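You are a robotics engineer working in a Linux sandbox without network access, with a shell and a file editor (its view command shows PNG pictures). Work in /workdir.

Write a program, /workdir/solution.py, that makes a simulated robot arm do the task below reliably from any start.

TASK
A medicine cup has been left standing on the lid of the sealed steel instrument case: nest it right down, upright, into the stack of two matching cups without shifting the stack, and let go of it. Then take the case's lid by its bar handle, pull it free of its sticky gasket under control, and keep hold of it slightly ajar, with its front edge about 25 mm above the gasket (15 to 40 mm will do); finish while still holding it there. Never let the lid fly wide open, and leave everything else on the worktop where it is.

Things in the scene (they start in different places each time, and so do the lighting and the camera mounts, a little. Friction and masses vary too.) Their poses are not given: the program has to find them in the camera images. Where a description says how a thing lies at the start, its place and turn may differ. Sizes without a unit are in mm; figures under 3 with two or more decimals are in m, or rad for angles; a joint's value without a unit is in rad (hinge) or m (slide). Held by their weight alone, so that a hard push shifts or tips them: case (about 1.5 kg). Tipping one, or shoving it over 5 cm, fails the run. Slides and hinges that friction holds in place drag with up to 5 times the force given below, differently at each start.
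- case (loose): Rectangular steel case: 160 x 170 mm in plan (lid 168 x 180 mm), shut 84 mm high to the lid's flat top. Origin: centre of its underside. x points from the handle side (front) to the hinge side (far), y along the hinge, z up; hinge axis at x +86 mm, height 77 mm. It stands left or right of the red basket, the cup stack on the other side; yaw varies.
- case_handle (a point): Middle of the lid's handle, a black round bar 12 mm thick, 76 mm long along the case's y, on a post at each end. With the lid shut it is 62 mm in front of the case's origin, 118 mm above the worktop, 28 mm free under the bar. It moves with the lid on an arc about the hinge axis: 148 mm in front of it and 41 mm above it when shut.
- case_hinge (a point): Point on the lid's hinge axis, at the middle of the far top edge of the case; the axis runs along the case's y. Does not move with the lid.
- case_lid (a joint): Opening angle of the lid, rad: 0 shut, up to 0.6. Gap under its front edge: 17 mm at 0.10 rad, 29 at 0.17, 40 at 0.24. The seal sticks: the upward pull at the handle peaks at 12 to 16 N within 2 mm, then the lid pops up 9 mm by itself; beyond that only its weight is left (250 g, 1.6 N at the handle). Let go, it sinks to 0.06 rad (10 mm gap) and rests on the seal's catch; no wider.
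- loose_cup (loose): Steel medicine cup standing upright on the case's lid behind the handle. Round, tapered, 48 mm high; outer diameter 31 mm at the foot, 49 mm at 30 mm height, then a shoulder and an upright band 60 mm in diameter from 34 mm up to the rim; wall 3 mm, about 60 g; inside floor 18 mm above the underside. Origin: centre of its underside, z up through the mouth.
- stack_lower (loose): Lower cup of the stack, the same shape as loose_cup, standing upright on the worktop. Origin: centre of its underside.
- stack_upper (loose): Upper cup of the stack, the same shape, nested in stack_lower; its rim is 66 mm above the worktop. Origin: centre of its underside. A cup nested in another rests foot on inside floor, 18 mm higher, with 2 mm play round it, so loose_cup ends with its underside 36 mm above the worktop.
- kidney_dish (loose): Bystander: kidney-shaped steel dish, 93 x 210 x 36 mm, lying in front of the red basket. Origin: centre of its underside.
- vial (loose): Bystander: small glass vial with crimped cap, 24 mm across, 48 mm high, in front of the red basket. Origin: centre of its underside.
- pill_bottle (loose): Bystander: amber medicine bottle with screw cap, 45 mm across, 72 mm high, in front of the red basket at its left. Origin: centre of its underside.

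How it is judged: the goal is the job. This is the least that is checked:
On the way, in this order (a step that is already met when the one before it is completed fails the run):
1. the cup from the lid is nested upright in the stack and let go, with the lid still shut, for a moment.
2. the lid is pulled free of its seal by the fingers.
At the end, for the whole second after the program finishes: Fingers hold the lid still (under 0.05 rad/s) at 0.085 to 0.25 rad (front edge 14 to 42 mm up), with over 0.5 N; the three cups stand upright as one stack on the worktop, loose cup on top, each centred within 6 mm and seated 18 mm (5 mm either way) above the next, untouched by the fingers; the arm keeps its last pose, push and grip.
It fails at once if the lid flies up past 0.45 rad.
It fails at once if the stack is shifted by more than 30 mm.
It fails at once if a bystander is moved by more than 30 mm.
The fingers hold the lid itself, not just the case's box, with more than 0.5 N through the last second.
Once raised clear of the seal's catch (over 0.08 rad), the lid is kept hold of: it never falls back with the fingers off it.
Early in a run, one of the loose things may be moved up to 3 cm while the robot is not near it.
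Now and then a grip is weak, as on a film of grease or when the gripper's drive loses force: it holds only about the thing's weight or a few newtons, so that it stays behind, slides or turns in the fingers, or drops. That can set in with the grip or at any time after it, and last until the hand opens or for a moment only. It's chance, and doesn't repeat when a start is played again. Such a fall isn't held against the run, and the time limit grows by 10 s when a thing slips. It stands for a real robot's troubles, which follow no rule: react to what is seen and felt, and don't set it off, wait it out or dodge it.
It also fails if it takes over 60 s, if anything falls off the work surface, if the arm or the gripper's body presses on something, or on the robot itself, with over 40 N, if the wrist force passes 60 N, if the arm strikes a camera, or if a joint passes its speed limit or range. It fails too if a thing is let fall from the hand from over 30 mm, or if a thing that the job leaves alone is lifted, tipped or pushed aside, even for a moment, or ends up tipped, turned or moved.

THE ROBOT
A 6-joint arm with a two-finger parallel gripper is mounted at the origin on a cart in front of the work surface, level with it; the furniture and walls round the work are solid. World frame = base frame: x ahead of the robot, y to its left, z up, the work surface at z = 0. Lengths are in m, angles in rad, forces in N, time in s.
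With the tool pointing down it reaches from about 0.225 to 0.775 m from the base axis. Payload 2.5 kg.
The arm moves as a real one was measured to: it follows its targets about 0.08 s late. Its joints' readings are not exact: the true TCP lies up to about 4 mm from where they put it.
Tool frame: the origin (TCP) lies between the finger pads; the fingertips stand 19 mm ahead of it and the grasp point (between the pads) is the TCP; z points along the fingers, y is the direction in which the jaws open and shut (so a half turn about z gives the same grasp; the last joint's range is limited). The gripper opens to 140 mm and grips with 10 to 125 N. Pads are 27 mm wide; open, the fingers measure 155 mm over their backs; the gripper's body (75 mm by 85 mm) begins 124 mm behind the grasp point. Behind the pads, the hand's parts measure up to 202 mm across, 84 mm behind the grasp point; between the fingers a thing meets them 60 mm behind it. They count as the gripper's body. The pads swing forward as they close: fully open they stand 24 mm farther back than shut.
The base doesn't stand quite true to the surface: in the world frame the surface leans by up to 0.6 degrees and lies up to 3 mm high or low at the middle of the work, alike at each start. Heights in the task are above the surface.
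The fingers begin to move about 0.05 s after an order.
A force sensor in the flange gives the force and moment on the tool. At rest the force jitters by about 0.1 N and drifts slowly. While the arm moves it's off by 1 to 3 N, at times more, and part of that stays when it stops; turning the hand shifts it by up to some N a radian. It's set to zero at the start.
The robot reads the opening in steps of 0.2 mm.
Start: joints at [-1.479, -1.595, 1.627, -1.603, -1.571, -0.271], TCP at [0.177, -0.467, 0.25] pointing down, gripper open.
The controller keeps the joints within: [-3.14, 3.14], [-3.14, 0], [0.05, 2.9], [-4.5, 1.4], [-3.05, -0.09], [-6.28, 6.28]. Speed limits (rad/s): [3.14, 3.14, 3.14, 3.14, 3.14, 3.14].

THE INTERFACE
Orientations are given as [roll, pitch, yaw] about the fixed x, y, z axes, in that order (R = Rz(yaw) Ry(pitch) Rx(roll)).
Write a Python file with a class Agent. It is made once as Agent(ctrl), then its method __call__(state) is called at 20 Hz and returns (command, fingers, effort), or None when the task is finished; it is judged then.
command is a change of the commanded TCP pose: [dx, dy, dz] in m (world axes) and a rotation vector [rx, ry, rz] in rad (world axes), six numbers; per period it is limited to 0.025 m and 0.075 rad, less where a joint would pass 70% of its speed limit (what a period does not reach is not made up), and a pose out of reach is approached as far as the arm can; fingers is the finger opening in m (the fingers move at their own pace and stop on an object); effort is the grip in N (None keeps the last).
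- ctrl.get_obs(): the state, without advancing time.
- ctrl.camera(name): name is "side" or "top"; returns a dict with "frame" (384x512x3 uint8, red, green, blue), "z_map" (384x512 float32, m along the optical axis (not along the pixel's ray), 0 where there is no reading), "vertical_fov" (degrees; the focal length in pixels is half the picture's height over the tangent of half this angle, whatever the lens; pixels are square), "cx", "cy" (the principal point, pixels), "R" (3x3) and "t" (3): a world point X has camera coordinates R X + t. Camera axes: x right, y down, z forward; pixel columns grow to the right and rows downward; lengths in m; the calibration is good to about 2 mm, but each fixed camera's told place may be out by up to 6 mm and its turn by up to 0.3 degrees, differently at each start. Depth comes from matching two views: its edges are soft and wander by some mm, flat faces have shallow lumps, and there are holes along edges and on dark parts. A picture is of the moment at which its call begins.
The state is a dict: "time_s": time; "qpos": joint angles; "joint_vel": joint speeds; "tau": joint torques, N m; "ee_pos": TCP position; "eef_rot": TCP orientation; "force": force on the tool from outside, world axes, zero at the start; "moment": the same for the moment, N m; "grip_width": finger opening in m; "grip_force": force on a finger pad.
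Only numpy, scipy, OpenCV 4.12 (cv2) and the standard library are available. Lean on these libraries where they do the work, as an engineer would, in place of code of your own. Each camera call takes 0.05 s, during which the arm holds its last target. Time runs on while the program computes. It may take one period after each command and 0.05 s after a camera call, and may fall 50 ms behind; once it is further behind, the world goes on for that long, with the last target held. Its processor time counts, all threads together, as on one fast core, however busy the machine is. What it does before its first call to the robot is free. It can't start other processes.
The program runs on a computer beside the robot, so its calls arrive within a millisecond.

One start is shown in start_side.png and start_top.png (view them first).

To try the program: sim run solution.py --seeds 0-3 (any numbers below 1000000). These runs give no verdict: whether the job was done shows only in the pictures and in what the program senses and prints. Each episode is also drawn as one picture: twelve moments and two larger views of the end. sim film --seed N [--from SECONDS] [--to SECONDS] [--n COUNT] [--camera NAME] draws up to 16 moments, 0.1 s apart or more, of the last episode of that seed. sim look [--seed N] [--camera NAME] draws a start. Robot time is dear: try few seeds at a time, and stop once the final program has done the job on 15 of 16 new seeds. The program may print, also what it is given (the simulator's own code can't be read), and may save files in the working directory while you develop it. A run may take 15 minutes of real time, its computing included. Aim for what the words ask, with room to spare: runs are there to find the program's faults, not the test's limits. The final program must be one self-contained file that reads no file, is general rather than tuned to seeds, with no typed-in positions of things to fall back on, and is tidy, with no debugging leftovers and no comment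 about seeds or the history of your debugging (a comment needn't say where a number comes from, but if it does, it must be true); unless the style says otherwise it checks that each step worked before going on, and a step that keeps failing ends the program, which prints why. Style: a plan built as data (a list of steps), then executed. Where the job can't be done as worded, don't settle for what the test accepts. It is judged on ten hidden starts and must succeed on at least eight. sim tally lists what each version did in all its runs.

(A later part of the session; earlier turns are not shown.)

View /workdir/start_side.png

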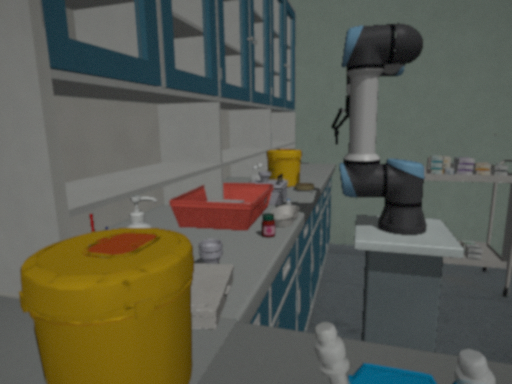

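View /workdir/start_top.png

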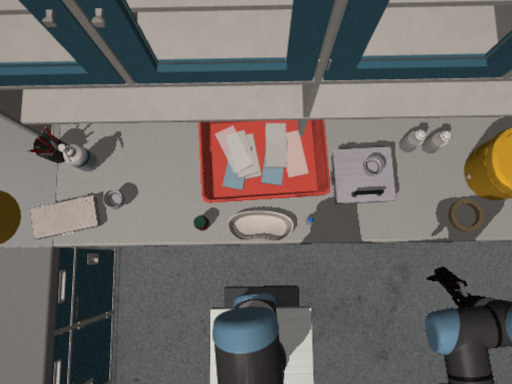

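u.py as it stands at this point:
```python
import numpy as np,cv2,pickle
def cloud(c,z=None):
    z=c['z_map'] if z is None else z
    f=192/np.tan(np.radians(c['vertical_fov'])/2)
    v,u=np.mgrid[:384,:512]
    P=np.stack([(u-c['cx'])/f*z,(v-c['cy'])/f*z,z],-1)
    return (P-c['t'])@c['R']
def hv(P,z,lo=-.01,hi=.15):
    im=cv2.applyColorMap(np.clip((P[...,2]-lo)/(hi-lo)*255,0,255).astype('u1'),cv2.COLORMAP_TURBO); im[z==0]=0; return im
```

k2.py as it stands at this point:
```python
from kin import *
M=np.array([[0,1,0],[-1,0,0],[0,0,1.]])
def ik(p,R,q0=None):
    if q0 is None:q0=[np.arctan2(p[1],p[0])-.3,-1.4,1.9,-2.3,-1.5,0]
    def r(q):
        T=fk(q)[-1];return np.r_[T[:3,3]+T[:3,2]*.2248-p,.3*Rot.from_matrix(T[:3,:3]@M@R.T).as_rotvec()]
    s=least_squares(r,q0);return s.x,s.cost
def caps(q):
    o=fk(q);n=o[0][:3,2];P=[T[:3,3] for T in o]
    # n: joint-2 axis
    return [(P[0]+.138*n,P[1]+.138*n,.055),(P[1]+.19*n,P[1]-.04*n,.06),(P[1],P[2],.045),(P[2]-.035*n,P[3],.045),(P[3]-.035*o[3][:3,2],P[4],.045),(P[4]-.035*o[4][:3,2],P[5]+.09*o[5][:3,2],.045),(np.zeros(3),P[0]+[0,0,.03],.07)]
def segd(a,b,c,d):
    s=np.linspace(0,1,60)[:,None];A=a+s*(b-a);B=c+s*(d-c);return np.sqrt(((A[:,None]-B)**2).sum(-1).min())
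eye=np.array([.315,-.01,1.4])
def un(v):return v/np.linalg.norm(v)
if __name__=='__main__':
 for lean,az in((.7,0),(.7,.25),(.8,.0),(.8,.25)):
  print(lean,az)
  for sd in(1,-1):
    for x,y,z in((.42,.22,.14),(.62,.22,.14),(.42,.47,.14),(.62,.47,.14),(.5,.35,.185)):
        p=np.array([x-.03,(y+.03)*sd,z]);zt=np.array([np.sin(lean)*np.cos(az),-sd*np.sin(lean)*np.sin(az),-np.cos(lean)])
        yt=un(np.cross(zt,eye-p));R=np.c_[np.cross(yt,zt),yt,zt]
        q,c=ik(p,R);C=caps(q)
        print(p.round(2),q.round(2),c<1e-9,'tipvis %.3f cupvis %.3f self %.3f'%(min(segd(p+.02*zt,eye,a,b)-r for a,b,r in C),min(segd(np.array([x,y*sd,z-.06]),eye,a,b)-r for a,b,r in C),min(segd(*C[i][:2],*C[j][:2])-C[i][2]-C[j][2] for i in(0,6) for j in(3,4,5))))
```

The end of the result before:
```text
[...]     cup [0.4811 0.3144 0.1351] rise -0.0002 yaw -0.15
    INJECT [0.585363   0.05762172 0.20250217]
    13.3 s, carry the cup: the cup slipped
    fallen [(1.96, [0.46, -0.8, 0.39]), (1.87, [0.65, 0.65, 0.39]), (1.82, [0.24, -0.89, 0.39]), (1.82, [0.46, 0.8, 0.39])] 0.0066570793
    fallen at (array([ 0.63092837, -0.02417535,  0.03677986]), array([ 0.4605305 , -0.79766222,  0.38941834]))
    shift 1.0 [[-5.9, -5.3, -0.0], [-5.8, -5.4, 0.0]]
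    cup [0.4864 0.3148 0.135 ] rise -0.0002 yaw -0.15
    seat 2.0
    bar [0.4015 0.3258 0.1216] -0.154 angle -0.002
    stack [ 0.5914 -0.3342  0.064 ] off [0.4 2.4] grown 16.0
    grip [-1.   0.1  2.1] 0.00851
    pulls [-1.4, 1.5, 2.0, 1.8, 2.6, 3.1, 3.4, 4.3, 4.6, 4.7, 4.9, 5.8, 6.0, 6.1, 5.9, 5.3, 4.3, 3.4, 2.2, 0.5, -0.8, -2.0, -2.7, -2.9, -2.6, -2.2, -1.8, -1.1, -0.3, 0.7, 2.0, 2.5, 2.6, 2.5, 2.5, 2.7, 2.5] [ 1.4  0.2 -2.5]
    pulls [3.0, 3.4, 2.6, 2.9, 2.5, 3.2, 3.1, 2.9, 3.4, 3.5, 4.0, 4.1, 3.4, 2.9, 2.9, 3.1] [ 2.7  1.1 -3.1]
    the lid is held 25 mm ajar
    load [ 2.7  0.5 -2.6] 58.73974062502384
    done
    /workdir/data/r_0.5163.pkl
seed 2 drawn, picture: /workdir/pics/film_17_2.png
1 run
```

```bash
cd /workdir; sim film --seed 2 --from 13 --to 36 --n 16; ls -t pics | head -2; cat > fv.py <<'E'
import sys
from u import *
log,sh=pickle.load(open(sys.argv[1],'rb'))
T=[]
last=-9
for n,st,c in sh:
    if n=='top' and np.linalg.norm(st['ee_pos'][:2]-[.177,-.467])<.01 and st['time_s']>3 and st['time_s']-last>1:
        last=st['time_s']
        T.append(np.hstack([c['frame'][100:250,90:420,::-1],hv(cloud(c),c['z_map'])[100:250,90:420]]))
cv2.imwrite('pics/m.png',cv2.resize(np.vstack(T),None,fx=3,fy=3,interpolation=cv2.INTER_CUBIC))
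E
python3 fv.py data/r_0.5163.pkl
```

View /workdir/pics/m.png

```text
picture: /workdir/pics/part_0_2.png
part_0_2.png
film_17_2.png
```

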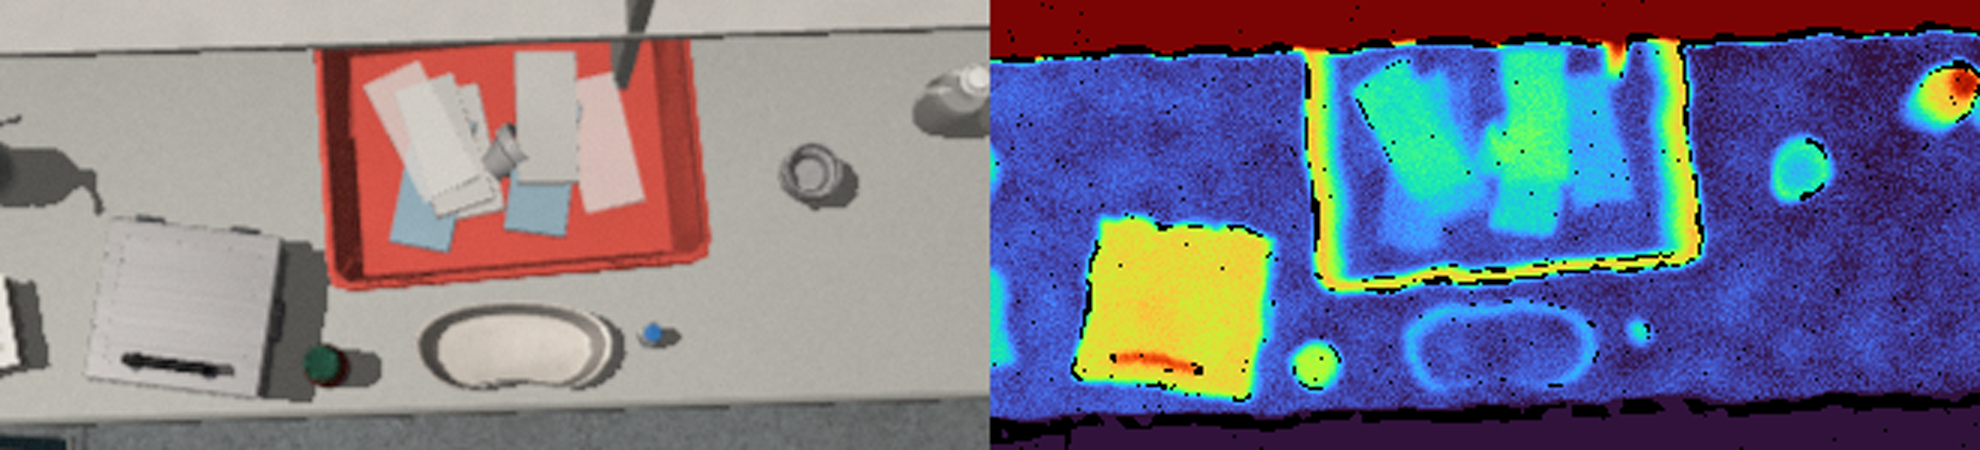

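View /workdir/pics/part_0_2.png

```bash
cd /workdir; python3 -c "
from u import *
log,sh=pickle.load(open('data/r_0.5163.pkl','rb'))
np.set_printoptions(precision=2,suppress=True,linewidth=200)
for s in log[::6]:
  if 13<s['time_s']<40: print(round(s['time_s'],2),(s['ee_pos']*1000).round(),s['qpos'],s['force'].round(1),round(s['grip_width'],4))
"
```

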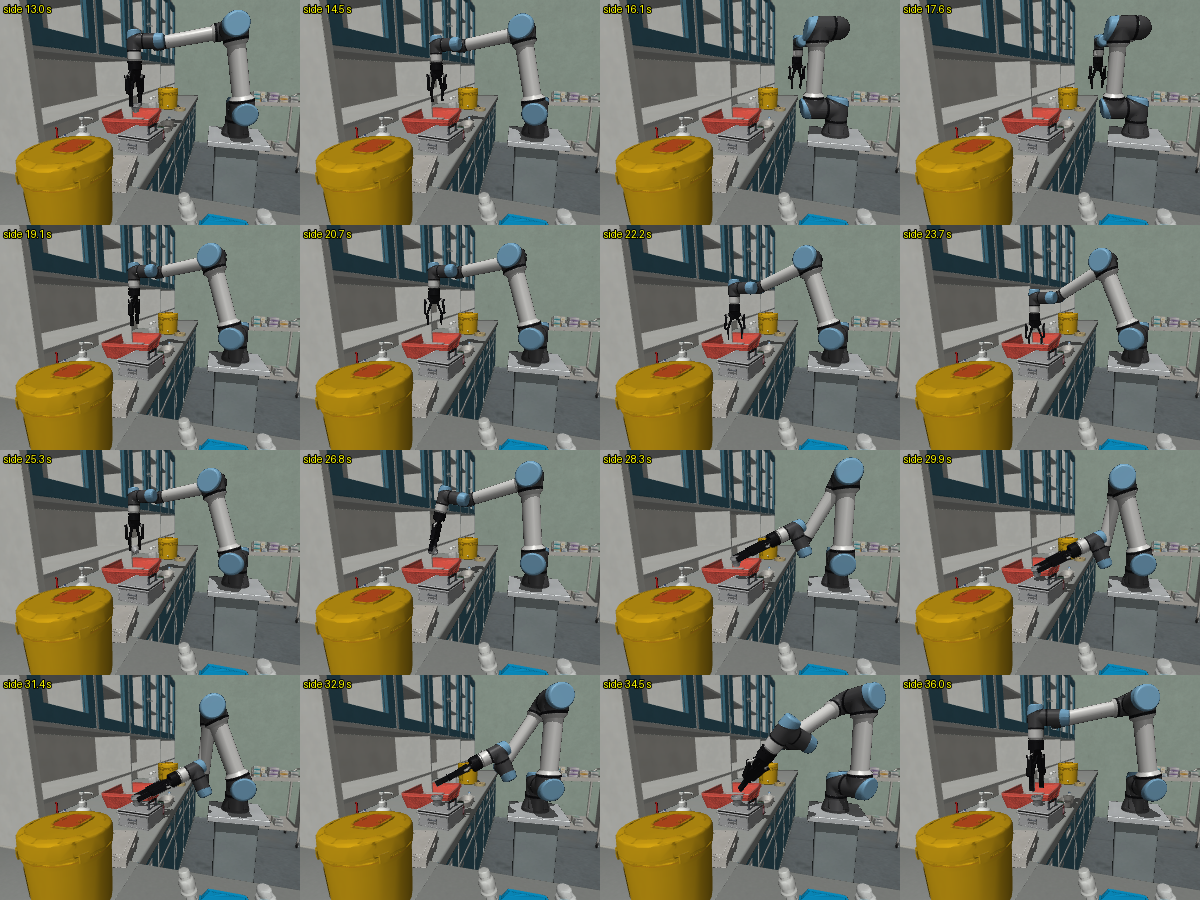

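```text
13.1 [553. 160. 204.] [ 0.05 -1.4   1.54 -1.71 -1.57  0.56] [ 1.5  2.2 -0.6] 0.0568
13.4 [588.  48. 202.] [-0.15 -1.37  1.5  -1.7  -1.57  0.61] [ 2.6 -6.8 -0.5] 0.0639
13.7 [590.  38. 202.] [-0.16 -1.36  1.5  -1.7  -1.57  0.62] [ 0.2  0.9 -0.1] 0.0515
14.0 [590.  38. 202.] [-0.16 -1.36  1.5  -1.7  -1.57  0.62] [ 0.4  0.8 -0.3] 0.0616
14.3 [590.  38. 202.] [-0.16 -1.36  1.5  -1.7  -1.57  0.62] [ 0.6  1.1 -0. ] 0.0616
14.6 [588.  33. 203.] [-0.17 -1.37  1.5  -1.7  -1.57  0.61] [0.8 3.2 0.2] 0.0616
14.9 [558. -46. 213.] [-0.32 -1.44  1.56 -1.69 -1.57  0.51] [ 0.5  0.6 -0.2] 0.0616
15.2 [ 504. -149.  226.] [-0.55 -1.53  1.62 -1.66 -1.57  0.37] [ 1.6  2.3 -0.8] 0.0616
15.5 [ 435. -245.  236.] [-0.78 -1.59  1.66 -1.64 -1.57  0.2 ] [-0.4  0.8 -0.3] 0.0616
15.8 [ 355. -331.  244.] [-1.03 -1.63  1.68 -1.62 -1.57  0.03] [1.1 1.4 1.5] 0.0616
16.1 [ 265. -407.  248.] [-1.27 -1.63  1.67 -1.61 -1.57 -0.13] [-0.5  1.1  0.1] 0.0616
16.4 [ 186. -462.  250.] [-1.46 -1.6   1.63 -1.6  -1.57 -0.26] [-0.5 -1.7 -0.3] 0.0616
16.7 [ 177. -467.  250.] [-1.48 -1.6   1.63 -1.6  -1.57 -0.27] [0.3 0.1 0.3] 0.0616
17.32 [ 186. -459.  250.] [-1.46 -1.61  1.64 -1.6  -1.57 -0.27] [-1.3 -0.9  0.9] 0.0819
17.62 [ 257. -389.  247.] [-1.28 -1.68  1.71 -1.61 -1.57 -0.28] [ 1.1 -0.7  1.8] 0.0821
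17.92 [ 343. -306.  241.] [-1.03 -1.69  1.74 -1.62 -1.57 -0.24] [ 0.1 -0.9  0.1] 0.0821
18.22 [ 428. -223.  233.] [-0.76 -1.64  1.71 -1.65 -1.57 -0.2 ] [1.5 0.1 0.1] 0.0821
18.52 [ 513. -140.  221.] [-0.52 -1.51  1.62 -1.68 -1.57 -0.18] [ 1.1  3.6 -2.6] 0.0821
18.82 [596. -58. 207.] [-0.32 -1.35  1.46 -1.69 -1.57 -0.19] [1.4 3.6 0.2] 0.0821
19.12 [631. -24. 200.] [-0.25 -1.27  1.38 -1.68 -1.57 -0.21] [-0.2  2.1 -0.1] 0.0821
19.42 [631. -24. 200.] [-0.25 -1.27  1.38 -1.68 -1.57 -0.21] [-0.5  1.9 -0.7] 0.0821
19.72 [631. -24. 200.] [-0.25 -1.27  1.38 -1.68 -1.57  0.  ] [-0.1  0.3  0.1] 0.0821
20.02 [631. -24. 200.] [-0.25 -1.27  1.38 -1.68 -1.57  0.36] [-0.3  0.   0.5] 0.0821
20.32 [631. -24. 200.] [-0.25 -1.27  1.38 -1.68 -1.57  0.7 ] [ 0.2 -0.   0.5] 0.0821
20.62 [631. -24. 200.] [-0.25 -1.27  1.38 -1.68 -1.57  0.79] [ 0.2 -0.2 -0.4] 0.0821
20.92 [631. -24. 190.] [-0.25 -1.26  1.4  -1.71 -1.57  0.8 ] [0.5 0.4 3.5] 0.0821
21.22 [630. -24. 123.] [-0.25 -1.23  1.53 -1.87 -1.57  0.8 ] [-0.7  1.  -1.7] 0.0821
21.52 [631. -24. 120.] [-0.25 -1.23  1.53 -1.88 -1.57  0.8 ] [ 0.1  0.1 -0.2] 0.0821
21.82 [631. -24. 115.] [-0.25 -1.22  1.54 -1.89 -1.57  0.8 ] [ 0.8 -0.4 -0.1] 0.0821
22.12 [631. -24. 103.] [-0.25 -1.21  1.56 -1.92 -1.57  0.8 ] [0.5 0.  0.7] 0.0821
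22.42 [631. -24.  91.] [-0.25 -1.2   1.58 -1.95 -1.57  0.8 ] [ 0.2 -0.7  0.3] 0.0821
22.72 [631. -24.  79.] [-0.25 -1.19  1.6  -1.98 -1.57  0.8 ] [0.3 0.2 0.4] 0.0821
23.02 [631. -24.  67.] [-0.25 -1.18  1.62 -2.   -1.57  0.8 ] [-0.   0.2  0.9] 0.0821
23.32 [631. -24.  55.] [-0.25 -1.17  1.63 -2.03 -1.57  0.8 ] [-0.1  0.   0.4] 0.0821
23.62 [631. -24.  43.] [-0.25 -1.16  1.65 -2.06 -1.57  0.8 ] [0.6 0.2 0.6] 0.0821
23.92 [631. -24.  40.] [-0.25 -1.15  1.65 -2.07 -1.57  0.8 ] [-0.2 -0.2  2.4] 0.0589
24.22 [631. -24.  79.] [-0.25 -1.19  1.6  -1.97 -1.57  0.8 ] [ 0.6  0.2 -1. ] 0.0589
24.52 [631. -24. 178.] [-0.25 -1.26  1.42 -1.74 -1.57  0.8 ] [-0.4 -0.6  1.6] 0.0589
24.82 [631. -24. 200.] [-0.25 -1.27  1.38 -1.68 -1.57  0.8 ] [-0.2 -0.3 -1. ] 0.0589
25.12 [631. -24. 200.] [-0.25 -1.27  1.38 -1.68 -1.57  0.76] [ 0.4  0.2 -0.9] 0.0589
25.42 [631. -24. 200.] [-0.25 -1.27  1.38 -1.68 -1.57  0.46] [ 0.3  1.2 -1. ] 0.0589
25.72 [631. -24. 200.] [-0.25 -1.27  1.38 -1.68 -1.57  0.11] [-0.1  0.8 -0.6] 0.0589
26.02 [631. -24. 200.] [-0.25 -1.27  1.38 -1.68 -1.57 -0.18] [ 0.   1.9 -0.3] 0.0589
26.32 [631. -24. 200.] [-0.25 -1.27  1.38 -1.68 -1.57 -0.21] [ 0.1  1.4 -1. ] 0.0589
26.62 [629.  -5. 202.] [-0.24 -1.32  1.46 -1.76 -1.54 -0.23] [ 2.  -0.1 -0.8] 0.0589
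26.92 [607.  86. 209.] [-0.18 -1.54  1.82 -2.15 -1.39 -0.28] [-2.   2.3 -0.4] 0.0589
27.22 [567. 180. 210.] [-0.1  -1.72  2.19 -2.65 -1.24 -0.29] [-0.2  2.2 -1.6] 0.0589
27.52 [516. 264. 205.] [-0.01 -1.71  2.5  -3.27 -1.14 -0.26] [-1.9  2.7 -0.7] 0.0584
27.82 [483. 306. 199.] [ 0.05 -1.56  2.62 -3.72 -1.1  -0.22] [-3.2  1.6 -0.7] 0.0584
28.12 [482. 307. 200.] [ 0.05 -1.55  2.63 -3.74 -1.1  -0.22] [-2.5  1.4 -0.1] 0.0584
28.42 [481. 309. 200.] [ 0.06 -1.55  2.63 -3.76 -1.1  -0.22] [-2.4  1.3  0.5] 0.0584
28.72 [478. 312. 200.] [ 0.06 -1.53  2.64 -3.8  -1.1  -0.22] [-1.9  0.9  0.1] 0.0584
29.02 [478. 312. 188.] [ 0.06 -1.47  2.65 -3.87 -1.1  -0.22] [-2.8  1.6  0.7] 0.0584
29.32 [478. 312. 152.] [ 0.06 -1.3   2.67 -4.05 -1.1  -0.22] [-2.9  1.6 -0.9] 0.0584
29.62 [478. 312. 152.] [ 0.06 -1.3   2.67 -4.06 -1.1  -0.22] [-3.   1.8  0.2] 0.0584
29.92 [478. 312. 149.] [ 0.06 -1.29  2.67 -4.07 -1.1  -0.22] [-3.5  1.3 -0.4] 0.0584
30.22 [478. 312. 145.] [ 0.06 -1.26  2.67 -4.1  -1.1  -0.22] [-3.   2.2  0.2] 0.0584
30.52 [478. 312. 140.] [ 0.06 -1.24  2.67 -4.12 -1.1  -0.22] [-2.9  1.7  0.4] 0.0584
30.82 [478. 312. 136.] [ 0.06 -1.22  2.67 -4.15 -1.1  -0.22] [-2.5  1.4  0.5] 0.0584
31.12 [478. 312. 131.] [ 0.06 -1.19  2.67 -4.17 -1.1  -0.22] [-2.3  1.3  0.4] 0.0584
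31.42 [478. 312. 129.] [ 0.06 -1.18  2.67 -4.18 -1.1  -0.22] [-2.4  2.   2.3] 0.0584
31.72 [478. 312. 129.] [ 0.06 -1.18  2.67 -4.18 -1.1  -0.22] [-2.3  1.9  0.6] 0.0849
32.02 [478. 312. 151.] [ 0.06 -1.3   2.67 -4.05 -1.1  -0.22] [-3.4  2.4 -0.8] 0.0851
32.32 [478. 312. 201.] [ 0.06 -1.53  2.64 -3.8  -1.1  -0.22] [-2.5  2.1  0.6] 0.0851
32.67 [477. 312. 200.] [ 0.08 -1.53  2.64 -3.79 -1.12 -0.2 ] [-2.6  1.   0.3] 0.0501
32.97 [471. 320. 204.] [ 0.32 -1.59  2.56 -3.64 -1.5   0.1 ] [-3.1  2.   0.8] 0.0
33.27 [461. 332. 204.] [ 0.58 -1.6   2.4  -3.3  -1.91  0.53] [-1.3  1.2  1.1] 0.0
33.57 [452. 343. 197.] [ 0.71 -1.57  2.2  -2.85 -2.11  0.99] [-1.7  1.4  1. ] 0.0
33.87 [447. 349. 191.] [ 0.74 -1.53  2.05 -2.53 -2.14  1.31] [-1.   1.1  1.2] 0.0
34.22 [446. 350. 190.] [ 0.74 -1.53  2.04 -2.52 -2.14  1.33] [-0.6  0.2  0.7] 0.0
34.57 [449. 352. 190.] [ 0.74 -1.52  2.03 -2.52 -2.14  1.33] [-0.3  1.5  0.6] 0.0
35.02 [449. 352. 190.] [ 0.73 -1.52  2.03 -2.51 -2.13  1.32] [-1.9  1.3  0.1] 0.0223
35.32 [458. 343. 187.] [ 0.62 -1.56  1.97 -2.38 -1.94  1.12] [-0.7  1.2  1. ] 0.0849
35.62 [473. 328. 184.] [ 0.44 -1.52  1.8  -2.08 -1.7   0.78] [0.  2.5 0. ] 0.0851
35.92 [486. 316. 180.] [ 0.35 -1.4   1.6  -1.8  -1.58  0.52] [ 1.3  1.8 -0.4] 0.0851
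36.22 [486. 315. 180.] [ 0.34 -1.38  1.58 -1.77 -1.57  0.49] [-0.4  2.3 -0.3] 0.0851
36.52 [487. 315. 161.] [ 0.34 -1.37  1.62 -1.81 -1.57  0.49] [0.  1.6 0.3] 0.0851
36.82 [486. 315. 118.] [ 0.34 -1.34  1.69 -1.92 -1.57  0.49] [ 0.4  2.  -1. ] 0.0851
37.12 [486. 315. 117.] [ 0.34 -1.34  1.7  -1.92 -1.57  0.49] [0.2 2.  0.1] 0.0851
37.42 [486. 315. 115.] [ 0.34 -1.34  1.7  -1.93 -1.57  0.49] [-0.4  2.2  0.1] 0.0851
37.72 [486. 315. 111.] [ 0.34 -1.34  1.71 -1.94 -1.57  0.49] [0.1 1.7 0.4] 0.0851
38.02 [486. 315. 108.] [ 0.34 -1.34  1.71 -1.95 -1.57  0.49] [0.1 1.6 0.7] 0.0851
38.32 [486. 315. 104.] [ 0.34 -1.33  1.72 -1.96 -1.57  0.49] [-0.6  1.7  0.3] 0.0851
38.62 [486. 315. 101.] [ 0.34 -1.33  1.72 -1.96 -1.57  0.49] [0.1 1.7 0.2] 0.0851
38.92 [486. 315.  99.] [ 0.34 -1.33  1.73 -1.97 -1.57  0.49] [-0.3  2.2  0.7] 0.0851
39.22 [486. 315. 105.] [ 0.34 -1.33  1.72 -1.95 -1.57  0.49] [-0.4  1.8 -1.8] 0.0851
39.52 [487. 315. 138.] [ 0.34 -1.36  1.66 -1.87 -1.57  0.49] [-0.   1.8 -0.4] 0.0851
39.82 [486. 315. 138.] [ 0.34 -1.36  1.66 -1.87 -1.57  0.49] [-0.   1.8 -0.9] 0.0626
```

```bash
cd /workdir; cat > k3.py <<'E'
from k2 import *
for lean in(1.17,1.02):
 for da in(-.6,-.4,0,.4,.6,.8):
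  o=[]
  for x,y in((.44,.27),(.48,.33),(.62,.42)):
    p=np.array([x,y,.125]);R=(Rot.from_euler('z',np.arctan2(y,x)+da)*Rot.from_euler('y',-lean)*Rot.from_euler('x',np.pi)).as_matrix()
    q,c=ik(p,R,[.2,-1.3,2.4,-3.7,-1.3,0]);C=caps(q);o.append((q[2:5].round(2).tolist(),round(min(segd(*C[i][:2],*C[j][:2])-C[i][2]-C[j][2] for i in(0,6) for j in(3,4,5)),3).item(),round(segd(*C[2][:2],*C[5][:2])-.09,3).item()))
  print(lean,da,o)
E
python3 k3.py; cat part_vision.py part_ctl.py dev_tail.py > dev.py; sim run dev.py --seeds 5-9 | grep -v pulls
```

```text
1.17 -0.6 [([2.55, -4.02, -2.23], 0.101, 0.049), ([2.39, -3.92, -2.21], 0.145, 0.053), ([1.93, -3.67, -2.18], 0.223, 0.058)]
1.17 -0.4 [([2.68, -4.24, -1.87], 0.044, 0.051), ([2.5, -4.1, -1.89], 0.099, 0.055), ([2.04, -3.81, -1.9], 0.198, 0.065)]
1.17 0 [([2.85, -4.33, -0.97], -0.002, 0.024), ([2.63, -4.17, -1.12], 0.064, 0.031), ([2.15, -3.88, -1.29], 0.18, 0.044)]
1.17 0.4 [([2.78, -3.3, -0.45], 0.007, 0.05), ([2.58, -3.64, -0.55], 0.091, 0.04), ([2.09, -3.63, -0.75], 0.222, 0.042)]
1.17 0.6 [([2.62, -2.53, -0.4], 0.059, 0.053), ([2.49, -3.04, -0.42], 0.108, 0.053), ([2.01, -3.32, -0.55], 0.246, 0.05)]
1.17 0.8 [([2.42, -1.98, -0.45], 0.129, 0.053), ([2.32, -2.35, -0.41], 0.153, 0.053), ([1.9, -2.83, -0.43], 0.25, 0.053)]
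1.02 -0.6 [([2.54, -3.65, -2.13], 0.106, 0.06), ([2.38, -3.59, -2.12], 0.16, 0.061), ([1.92, -3.39, -2.11], 0.249, 0.062)]
1.02 -0.4 [([2.65, -3.81, -1.83], 0.071, 0.063), ([2.48, -3.74, -1.84], 0.132, 0.066), ([2.02, -3.52, -1.87], 0.227, 0.072)]
1.02 0 [([2.78, -3.76, -1.08], 0.018, 0.043), ([2.59, -3.75, -1.19], 0.092, 0.046), ([2.11, -3.58, -1.33], 0.213, 0.056)]
1.02 0.4 [([2.7, -3.01, -0.62], 0.035, 0.056), ([2.53, -3.28, -0.7], 0.1, 0.053), ([2.06, -3.32, -0.85], 0.237, 0.054)]
1.02 0.6 [([2.56, -2.52, -0.55], 0.079, 0.055), ([2.43, -2.85, -0.58], 0.125, 0.055), ([1.97, -3.05, -0.69], 0.244, 0.057)]
1.02 0.8 [([2.39, -2.11, -0.57], 0.134, 0.055), ([2.28, -2.38, -0.55], 0.164, 0.055), ([1.85, -2.66, -0.58], 0.252, 0.055)]
seed 5: ran (29.06 s, 0.06 s of it while the program computed)
  peaks (forces smoothed over 0.04 s; joint_speed as a share of its limit): {'wrist_N': 10.18, 'joint_speed': 0.58}
  printed:
    shift 1.0 [[-0.3, -1.2, -0.0], [-0.7, -1.0, -0.0]]
    shift -1.0 [[0.0, 0.9, -0.0], [0.2, 1.0, 0.0]]
    cup [ 0.4928 -0.336   0.132 ] rise 0.0057 yaw -0.02
    seat 0.5
    bar [ 0.4058 -0.354   0.1186] -0.017 angle -0.001
    stack [0.4885 0.4302 0.0698] off [ 0.2 -1.2] grown 17.8
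    grip [-0.2 -0.4 -1.3] 0.008280000000000001
    the lid is held 27 mm ajar
    load [ 2.3 -1.1 -2.5] 59.95008498430252
    done
    /workdir/data/r_0.5223.pkl
seed 6: ran (28.26 s, 0.16 s of it while the program computed)
  peaks (forces smoothed over 0.04 s; joint_speed as a share of its limit): {'wrist_N': 11.38, 'joint_speed': 0.57}
  printed:
    shift -1.0 [[-5.0, 3.7, 0.0], [-5.1, 3.5, 0.0]]
    shift 1.0 [[-0.3, -1.3, -0.0], [-0.4, -1.4, -0.0]]
    cup [0.4886 0.3312 0.1351] rise -0.0086 yaw 0.09
    seat 0.4
    bar [0.4044 0.2991 0.1214] 0.094 angle 0.0
    stack [ 0.5422 -0.3006  0.0678] off [-0.2  2.1] grown 18.1
    grip [-1.3 -0.4  1. ] 0.00851
    the lid is held 26 mm ajar
    load [ 2.9  0.6 -3.9] 58.72616082429886
    done
    /workdir/data/r_0.5090.pkl
seed 7: ran (28.79 s, 0.14 s of it while the program computed)
  peaks (forces smoothed over 0.04 s; joint_speed as a share of its limit): {'wrist_N': 12.75, 'joint_speed': 0.6}
  printed:
    shift 1.0 [[-1.7, -3.4, -0.0], [-1.8, -3.2, -0.0]]
    shift -1.0 [[-5.2, 1.5, -0.0], [-4.9, 1.7, -0.0]]
    cup [ 0.5168 -0.345   0.1317] rise -0.009 yaw -0.19
    seat 0.0
    bar [ 0.4414 -0.3294  0.1179] -0.189 angle 0.0
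    stack [0.445  0.2317 0.0692] off [ 1.2 -0.2] grown 16.5
    grip [-0.1  0.6  4.3] 0.00851
    the lid is held 23 mm ajar
    load [ 2.3 -2.5 -1.2] 58.724415153265
    done
    /workdir/data/r_0.5095.pkl
seed 8: ran (28.66 s, 0.06 s of it while the program computed)
  peaks (forces smoothed over 0.04 s; joint_speed as a share of its limit): {'wrist_N': 11.24, 'joint_speed': 0.57}
  printed:
    shift -1.0 [[-1.0, 4.7, -0.0], [-1.1, 4.9, 0.0]]
    shift 1.0 [[-0.4, -1.2, -0.0], [-0.5, -1.4, 0.0]]
    cup [0.4622 0.3569 0.1354] rise -0.0032 yaw 0.23
    seat -3.7
    bar [0.3976 0.3181 0.1216] 0.227 angle -0.001
    stack [ 0.4905 -0.3312  0.0654] off [0.8 2.2] grown 16.4
    grip [-1.1 -0.8  2.5] 0.00851
    the lid is held 24 mm ajar
    load [ 2.6  0.9 -1.8] 58.69532212615013
    done
    /workdir/data/r_0.5252.pkl
seed 9: ran (29.85 s, 0.15 s of it while the program computed)
  peaks (forces smoothed over 0.04 s; joint_speed as a share of its limit): {'wrist_N': 10.2, 'joint_speed': 0.6}
  printed:
    shift 1.0 [[-8.2, -5.1, 0.0], [-8.6, -4.8, 0.0]]
    shift -1.0 [[-8.7, -0.1, 0.0], [-8.5, 0.2, 0.0]]
    cup [ 0.4755 -0.3602  0.1321] rise -0.0068 yaw 0.06
    seat 1.0
    bar [ 0.3931 -0.3902  0.1185] 0.065 angle -0.003
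    stack [0.5635 0.3903 0.0688] off [ 0.6 -1.3] grown 16.4
    grip [-0.6 -0.5 -0.1] 0.00851
    the lid is held 24 mm ajar
    load [ 0.4 -2.1 -2.4] 59.200562462210655
    done
    /workdir/data/r_0.5241.pkl
seed 5 drawn, picture: /workdir/pics/film_22_5.png
seed 6 drawn, picture: /workdir/pics/film_22_6.png
seed 7 drawn, picture: /workdir/pics/film_22_7.png
seed 8 drawn, picture: /workdir/pics/film_22_8.png
seed 9 drawn, picture: /workdir/pics/film_22_9.png
5 run
```

```bash
cd /workdir; cat > ev.py <<'E'
import sys,glob
from u import *
for f in sys.argv[1:]:
    log,sh=pickle.load(open(f,'rb'))
    tops=[(st['time_s'],c) for n,st,c in sh if n=='top']
    low=[(round(s['time_s'],1),round(s['grip_force'],1)) for s in log if (abs(s['grip_width']-.0586)<.002 or abs(s['grip_width']-.0085)<.002) and 0<s['grip_force']<20]
    print(f,'lowforce',low[:8], 'looks',sorted({round(t) for t,c in tops}))
T=[]
for f in sys.argv[1:]:
    log,sh=pickle.load(open(f,'rb'))
    tops=[(st['time_s'],c) for n,st,c in sh if n=='top']
    a=tops[0][1]['frame'].astype(int);r=[]
    for tt in(3,7,13,19):
        t,c=min(tops,key=lambda k:abs(k[0]-tt));r.append(np.clip(128+c['frame'].astype(int)-a,0,255).astype('u1')[120:250,90:420,::-1])
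    T.append(np.hstack(r))
cv2.imwrite('pics/m.png',cv2.resize(np.vstack(T),None,fx=1.4,fy=1.4))
E
python3 ev.py data/r_*.pkl
```

View /workdir/pics/m.png

```text
data/r_0.4984.pkl lowforce [] looks [0, 3, 4, 6, 7, 12, 19, 21, 26]
data/r_0.5090.pkl lowforce [(16.2, 8.7), (16.3, 6.7)] looks [0, 3, 6, 7, 13, 19, 20, 22, 27]
data/r_0.5095.pkl lowforce [] looks [0, 3, 4, 6, 7, 14, 20, 22, 27]
data/r_0.5129.pkl lowforce [] looks [0, 3, 4, 6, 7, 13, 19, 22, 26, 27]
data/r_0.5163.pkl lowforce [(23.8, 14.8)] looks [0, 3, 6, 7, 12, 17, 32, 34, 35, 41, 47, 49, 50, 54]
data/r_0.5223.pkl lowforce [] looks [0, 4, 7, 8, 13, 20, 23, 27, 28]
data/r_0.5241.pkl lowforce [] looks [0, 4, 7, 8, 14, 21, 23, 24, 28]
data/r_0.5252.pkl lowforce [(12.4, 11.7), (12.5, 9.4), (12.5, 9.1), (12.6, 9.1), (12.6, 9.1), (12.7, 9.1), (12.7, 9.1), (12.8, 9.1)] looks [0, 3, 6, 7, 13, 20, 22, 27]
data/r_0.5320.pkl lowforce [] looks [0, 3, 6, 7, 12, 18, 20, 25]
data/r_0.5353.pkl lowforce [] looks [0, 3, 6, 7, 12, 18, 20, 21, 25]
```

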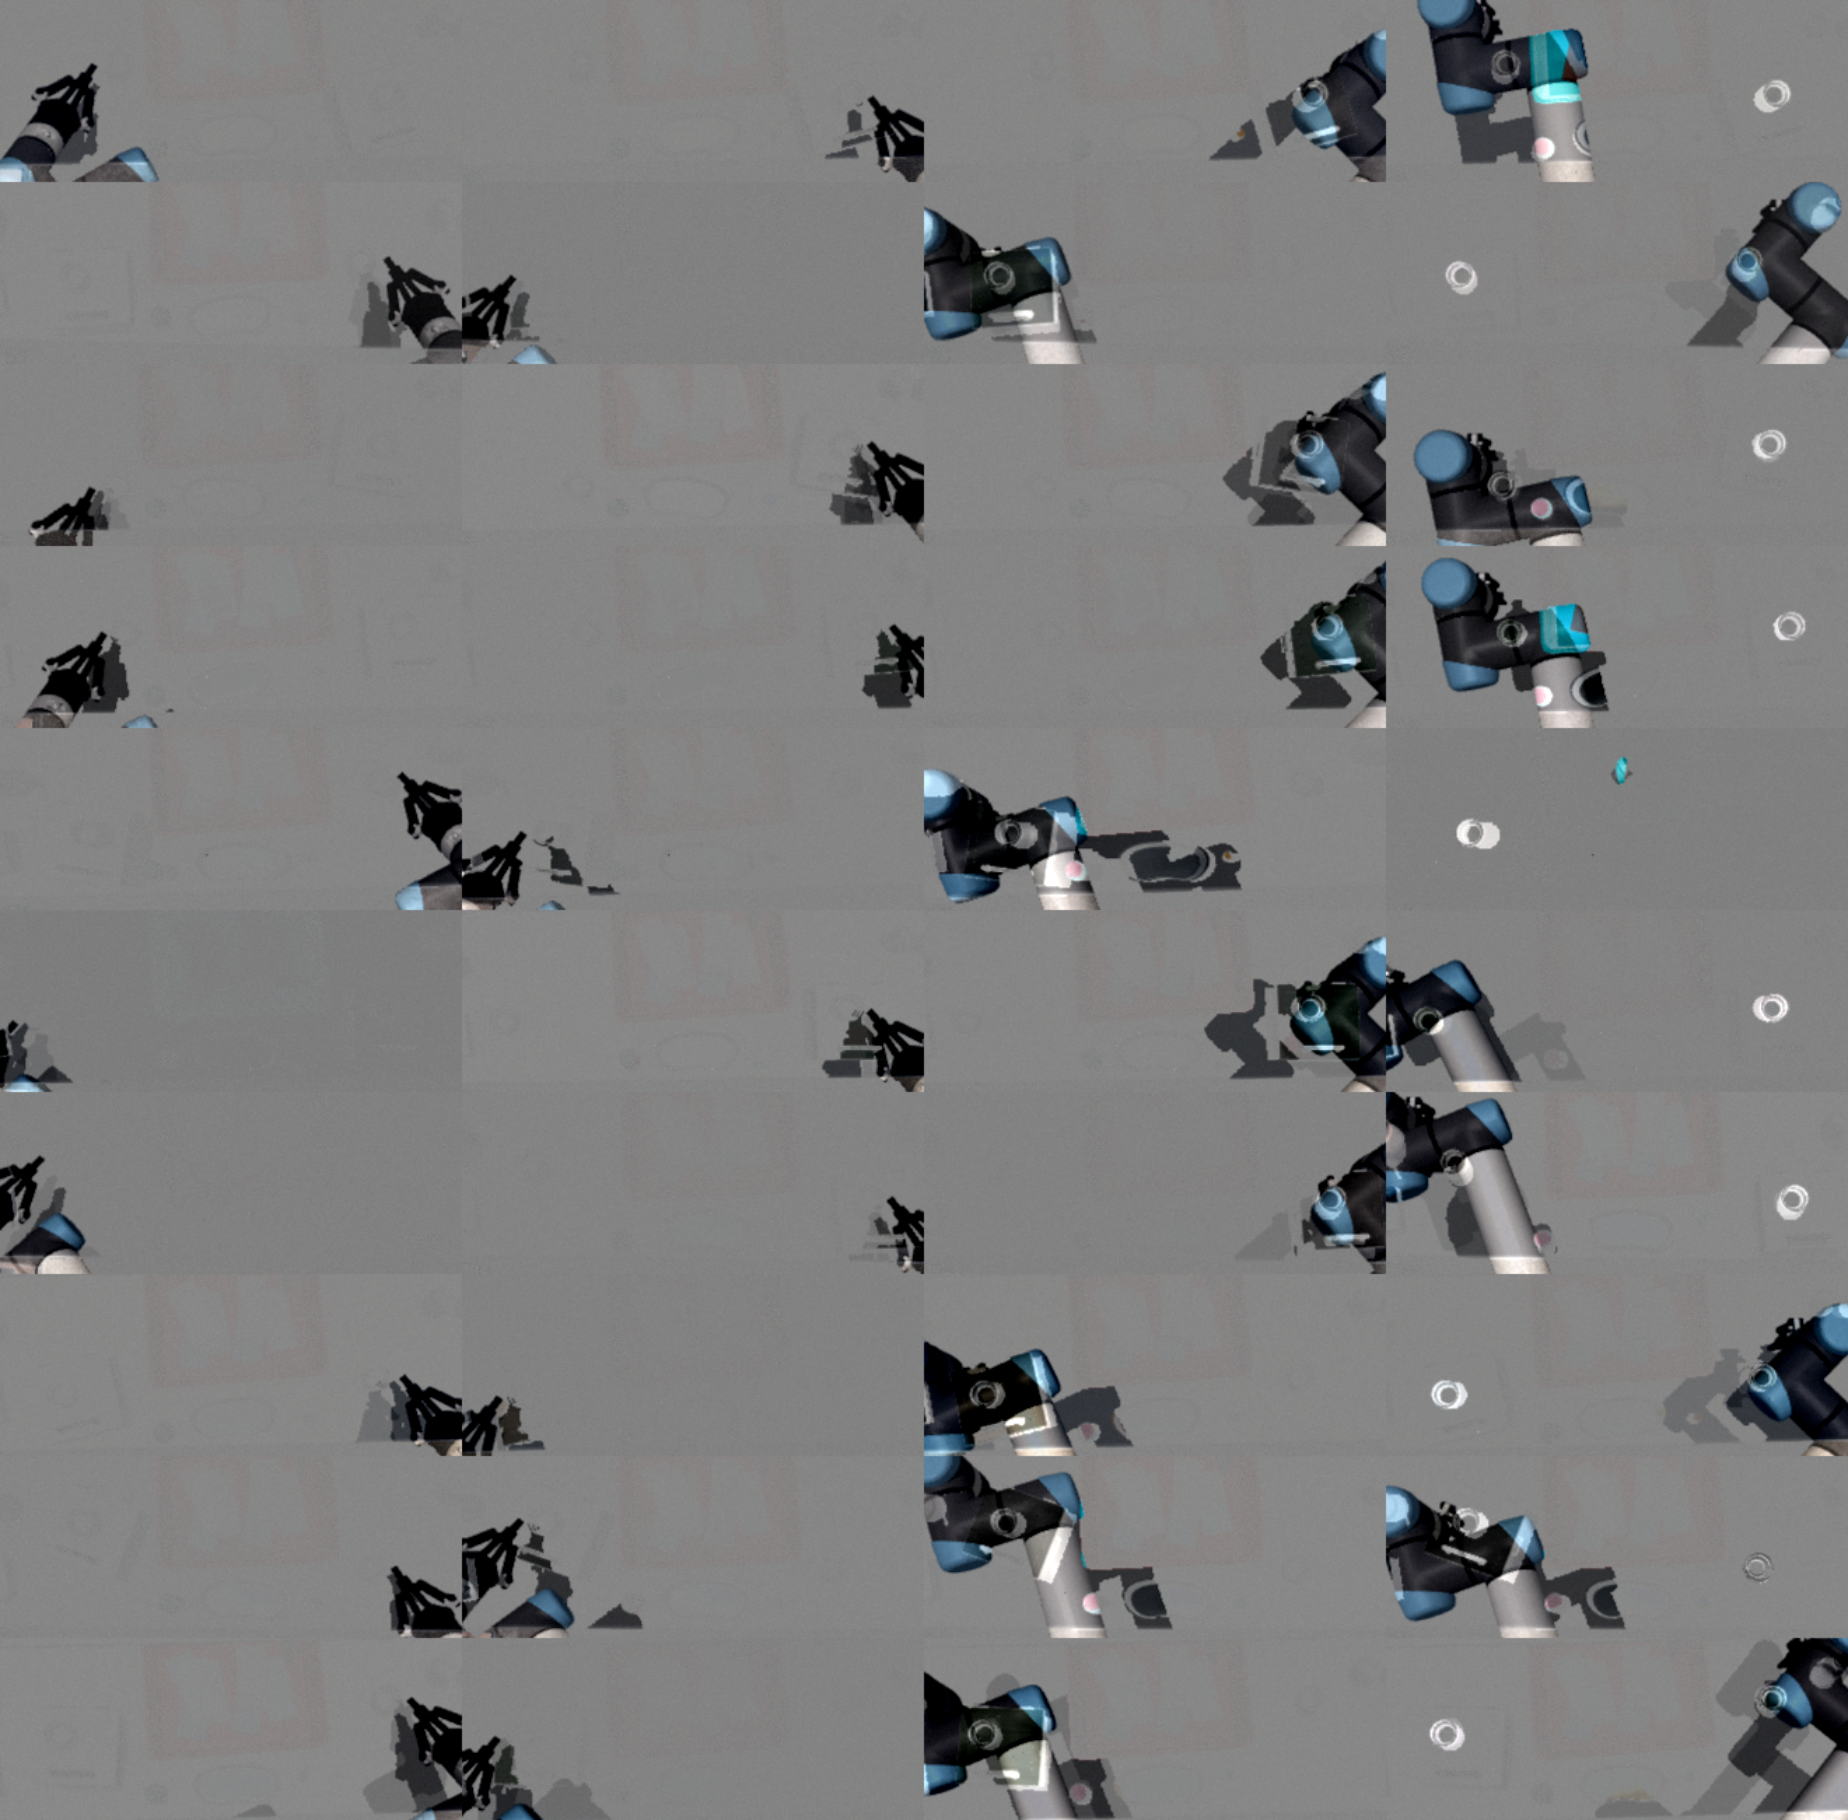

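```bash
cd /workdir; python3 -c "
from u import *
np.set_printoptions(precision=2,suppress=True,linewidth=200)
for f,a,b,k in(('0.5252',11.9,19.2,3),('0.5090',15.9,16.8,1)):
  log,sh=pickle.load(open('data/r_%s.pkl'%f,'rb'));print(f)
  for s in log[::k]:
    if a<s['time_s']<b: print(round(s['time_s'],2),(s['ee_pos']*1000).round(1),s['force'].round(1),round(s['grip_width'],4),round(s['grip_force'],1))
"; sim tally
```

```text
0.5252
11.91 [462.3 357.  138.1] [ 8.4  1.  -0.2] 0.0851 0.0
12.06 [462.2 356.9 138. ] [ 8.5  1.  -0.8] 0.075 0.0
12.21 [462.4 357.  138.3] [8.4 1.1 3.1] 0.0577 30.2
12.36 [461.9 356.8 141.4] [ 8.8  1.3 -2.4] 0.0564 38.8
12.51 [462.1 356.8 170. ] [ 8.6  1.5 -1. ] 0.058 9.1
12.66 [462.7 357.1 197.4] [7.9 1.6 1.7] 0.058 9.1
12.81 [462.3 357.  200.1] [ 8.9  1.3 -1.1] 0.058 9.1
13.11 [462.4 356.6 200. ] [ 8.5  2.1 -1.2] 0.058 9.1
13.26 [469.3 347.6 200.4] [ 7.5  3.8 -1.5] 0.058 9.1
13.41 [492.9 314.7 201.6] [ 6.7  1.6 -0. ] 0.058 9.1
13.56 [523.5 266.  202.9] [ 8.7 -0.1 -1. ] 0.058 9.1
13.71 [550.5 213.7 203.6] [ 6.1  0.6 -2. ] 0.058 9.1
13.86 [572.4 159.1 203.5] [ 5.8 -0.6  1.2] 0.058 9.1
14.01 [588.4 102.5 202.7] [5.1 0.7 0.6] 0.058 9.1
14.16 [597.7  44.5 201. ] [ 3.  -1.2 -1.3] 0.058 9.1
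14.31 [600.  -14.2 198.4] [ 4.4  0.4 -0.7] 0.058 9.1
14.46 [595.1 -72.7 195. ] [ 2.7  0.6 -1. ] 0.058 9.1
14.61 [ 583.6 -130.2  190.8] [ 2.1  0.3 -0.8] 0.058 9.1
14.76 [ 565.9 -186.   186. ] [ 1.7  1.2 -1.5] 0.058 9.1
14.91 [ 542.8 -239.9  180.6] [-1.  -0.1 -2.2] 0.058 9.1
15.06 [ 516.2 -290.   175. ] [-2.1  0.8 -0.2] 0.058 9.1
15.21 [ 496.  -322.8  170.9] [-2.1  0.7 -2.4] 0.058 9.1
15.36 [ 490.5 -331.   169.9] [-2.   2.1 -1.1] 0.058 9.1
15.51 [ 490.4 -331.2  169.9] [-1.8  2.4 -0.8] 0.058 9.1
15.66 [ 490.5 -331.2  169.5] [-1.6  2.3 -0.7] 0.058 9.1
15.81 [ 490.6 -331.2  164.4] [-1.1  1.9  0.6] 0.058 9.1
15.96 [ 490.5 -331.2  151.9] [-1.3  1.5 -0.7] 0.058 9.1
16.11 [ 490.5 -331.2  136.9] [-1.9  2.2 -0.6] 0.058 9.1
16.26 [ 490.5 -331.2  121.9] [-1.8  2.2  0.1] 0.058 9.1
16.41 [ 490.4 -331.1  108.2] [-1.7  2.1 -1.5] 0.058 9.1
16.56 [ 490.4 -331.1  101. ] [-1.3  2.  -0.9] 0.058 9.1
16.71 [ 490.4 -331.1   99.9] [-1.   2.7 -0.4] 0.058 9.1
16.86 [ 490.5 -331.1   99.9] [-1.1  2.4 -0.6] 0.058 9.1
17.01 [ 490.5 -331.1  100. ] [-1.1  2.5 -0.5] 0.058 9.1
17.16 [ 490.5 -331.2   99. ] [-1.1  3.1  0.1] 0.058 9.1
17.31 [ 490.5 -331.1   97.2] [-1.4  2.2 -0.6] 0.058 9.1
17.46 [ 490.5 -331.1   95.4] [-1.6  2.  -0.5] 0.058 9.1
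17.61 [ 490.5 -331.1   93.6] [-1.7  2.2 -0.6] 0.058 9.1
17.76 [ 490.5 -331.2   91.8] [-1.7  2.4 -0.7] 0.058 9.0
17.91 [ 490.5 -331.2   90. ] [-1.9  1.6 -0.5] 0.058 9.0
18.06 [ 490.5 -331.2   88.2] [-1.2  2.3 -0.7] 0.058 9.0
18.21 [ 490.5 -331.2   86.5] [-1.2  2.   0.7] 0.058 9.3
18.36 [ 490.5 -331.2   84.7] [-1.2  2.2  0.5] 0.058 9.2
18.51 [ 490.5 -331.2   82.9] [-1.3  1.9  1. ] 0.058 9.1
18.66 [ 490.6 -331.3   82.7] [-0.8  1.7  0. ] 0.057 32.1
18.81 [ 490.5 -331.2   82.7] [-1.1  1.8 -0.1] 0.057 32.1
18.96 [ 490.5 -331.2   82.7] [-1.1  2.2 -0.2] 0.0759 0.0
19.11 [ 490.4 -331.    83.6] [-2.   2.  -1.3] 0.0759 0.0
0.5090
15.91 [ 542.3 -300.6  161.2] [ 1.7 -0.9 -0.5] 0.0577 30.2
15.96 [ 542.3 -300.6  157.1] [ 0.9 -1.3 -0.2] 0.0577 30.2
16.01 [ 542.2 -300.6  152.5] [ 1.2 -1.3 -0. ] 0.0577 30.2
16.06 [ 542.2 -300.6  147.7] [ 0.4 -0.7 -0.2] 0.0577 30.2
16.11 [ 542.2 -300.6  142.9] [ 1.1 -0.9  0.4] 0.0564 34.4
16.16 [ 542.2 -300.6  138. ] [ 0.2 -1.1 -0. ] 0.0564 38.8
16.21 [ 542.2 -300.6  133.2] [ 1.2 -1.7 -0. ] 0.058 8.7
16.26 [ 542.2 -300.6  128.4] [ 2.2 -1.4 -0.6] 0.0582 6.7
16.31 [ 542.2 -300.6  123.6] [ 0.8 -1.6 -1.1] 0.0564 38.2
16.36 [ 542.2 -300.5  118.8] [ 1.  -0.9 -0.4] 0.0564 38.2
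16.41 [ 542.1 -300.5  114.3] [ 1.8 -0.7 -1.2] 0.0564 38.2
16.46 [ 542.1 -300.5  110.3] [ 1.5 -1.1 -0.6] 0.0564 38.2
16.51 [ 542.1 -300.5  107.1] [ 1.3 -0.5 -1.2] 0.0564 38.2
16.56 [ 542.1 -300.5  104.7] [ 1.6 -0.5 -1. ] 0.0564 38.2
16.61 [ 542.1 -300.5  103.3] [ 1.3 -1.4 -1.8] 0.0564 38.2
16.66 [ 542.1 -300.5  102.6] [ 1.6 -1.  -1.1] 0.0564 38.2
16.71 [ 542.1 -300.5  102.3] [ 1.9 -1.3 -0.7] 0.0564 38.2
16.76 [ 542.1 -300.5  102.3] [ 1.6 -1.3 -0.5] 0.0564 38.2
version 1, grab.py: 1 runs, on seeds 0; peak wrist force 0 N, highest fall 0 mm, largest shift of a thing to be left alone 0 mm
version 2, grab.py: 9 runs, on seeds 1-9; peak wrist force 0 N, highest fall 0 mm, largest shift of a thing to be left alone 0 mm
version 3, ex1.py: 1 runs, on seeds 0; peak wrist force 3 N, highest fall 0 mm, largest shift of a thing to be left alone 0 mm
version 4, dev.py: 1 runs, on seeds 0; peak wrist force 9 N, highest fall 0 mm, largest shift of a thing to be left alone 0 mm
version 5, dev.py: 4 runs, on seeds 1-4; peak wrist force 11 N, highest fall 0 mm, largest shift of a thing to be left alone 1 mm
version 6, devd.py: 1 runs, on seeds 2; peak wrist force 13 N, highest fall 107 mm, largest shift of a thing to be left alone 0 mm
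version 7, dev.py: 5 runs, on seeds 5-9; peak wrist force 13 N, highest fall 0 mm, largest shift of a thing to be left alone 0 mm
The program as it stands hasn't run.
```

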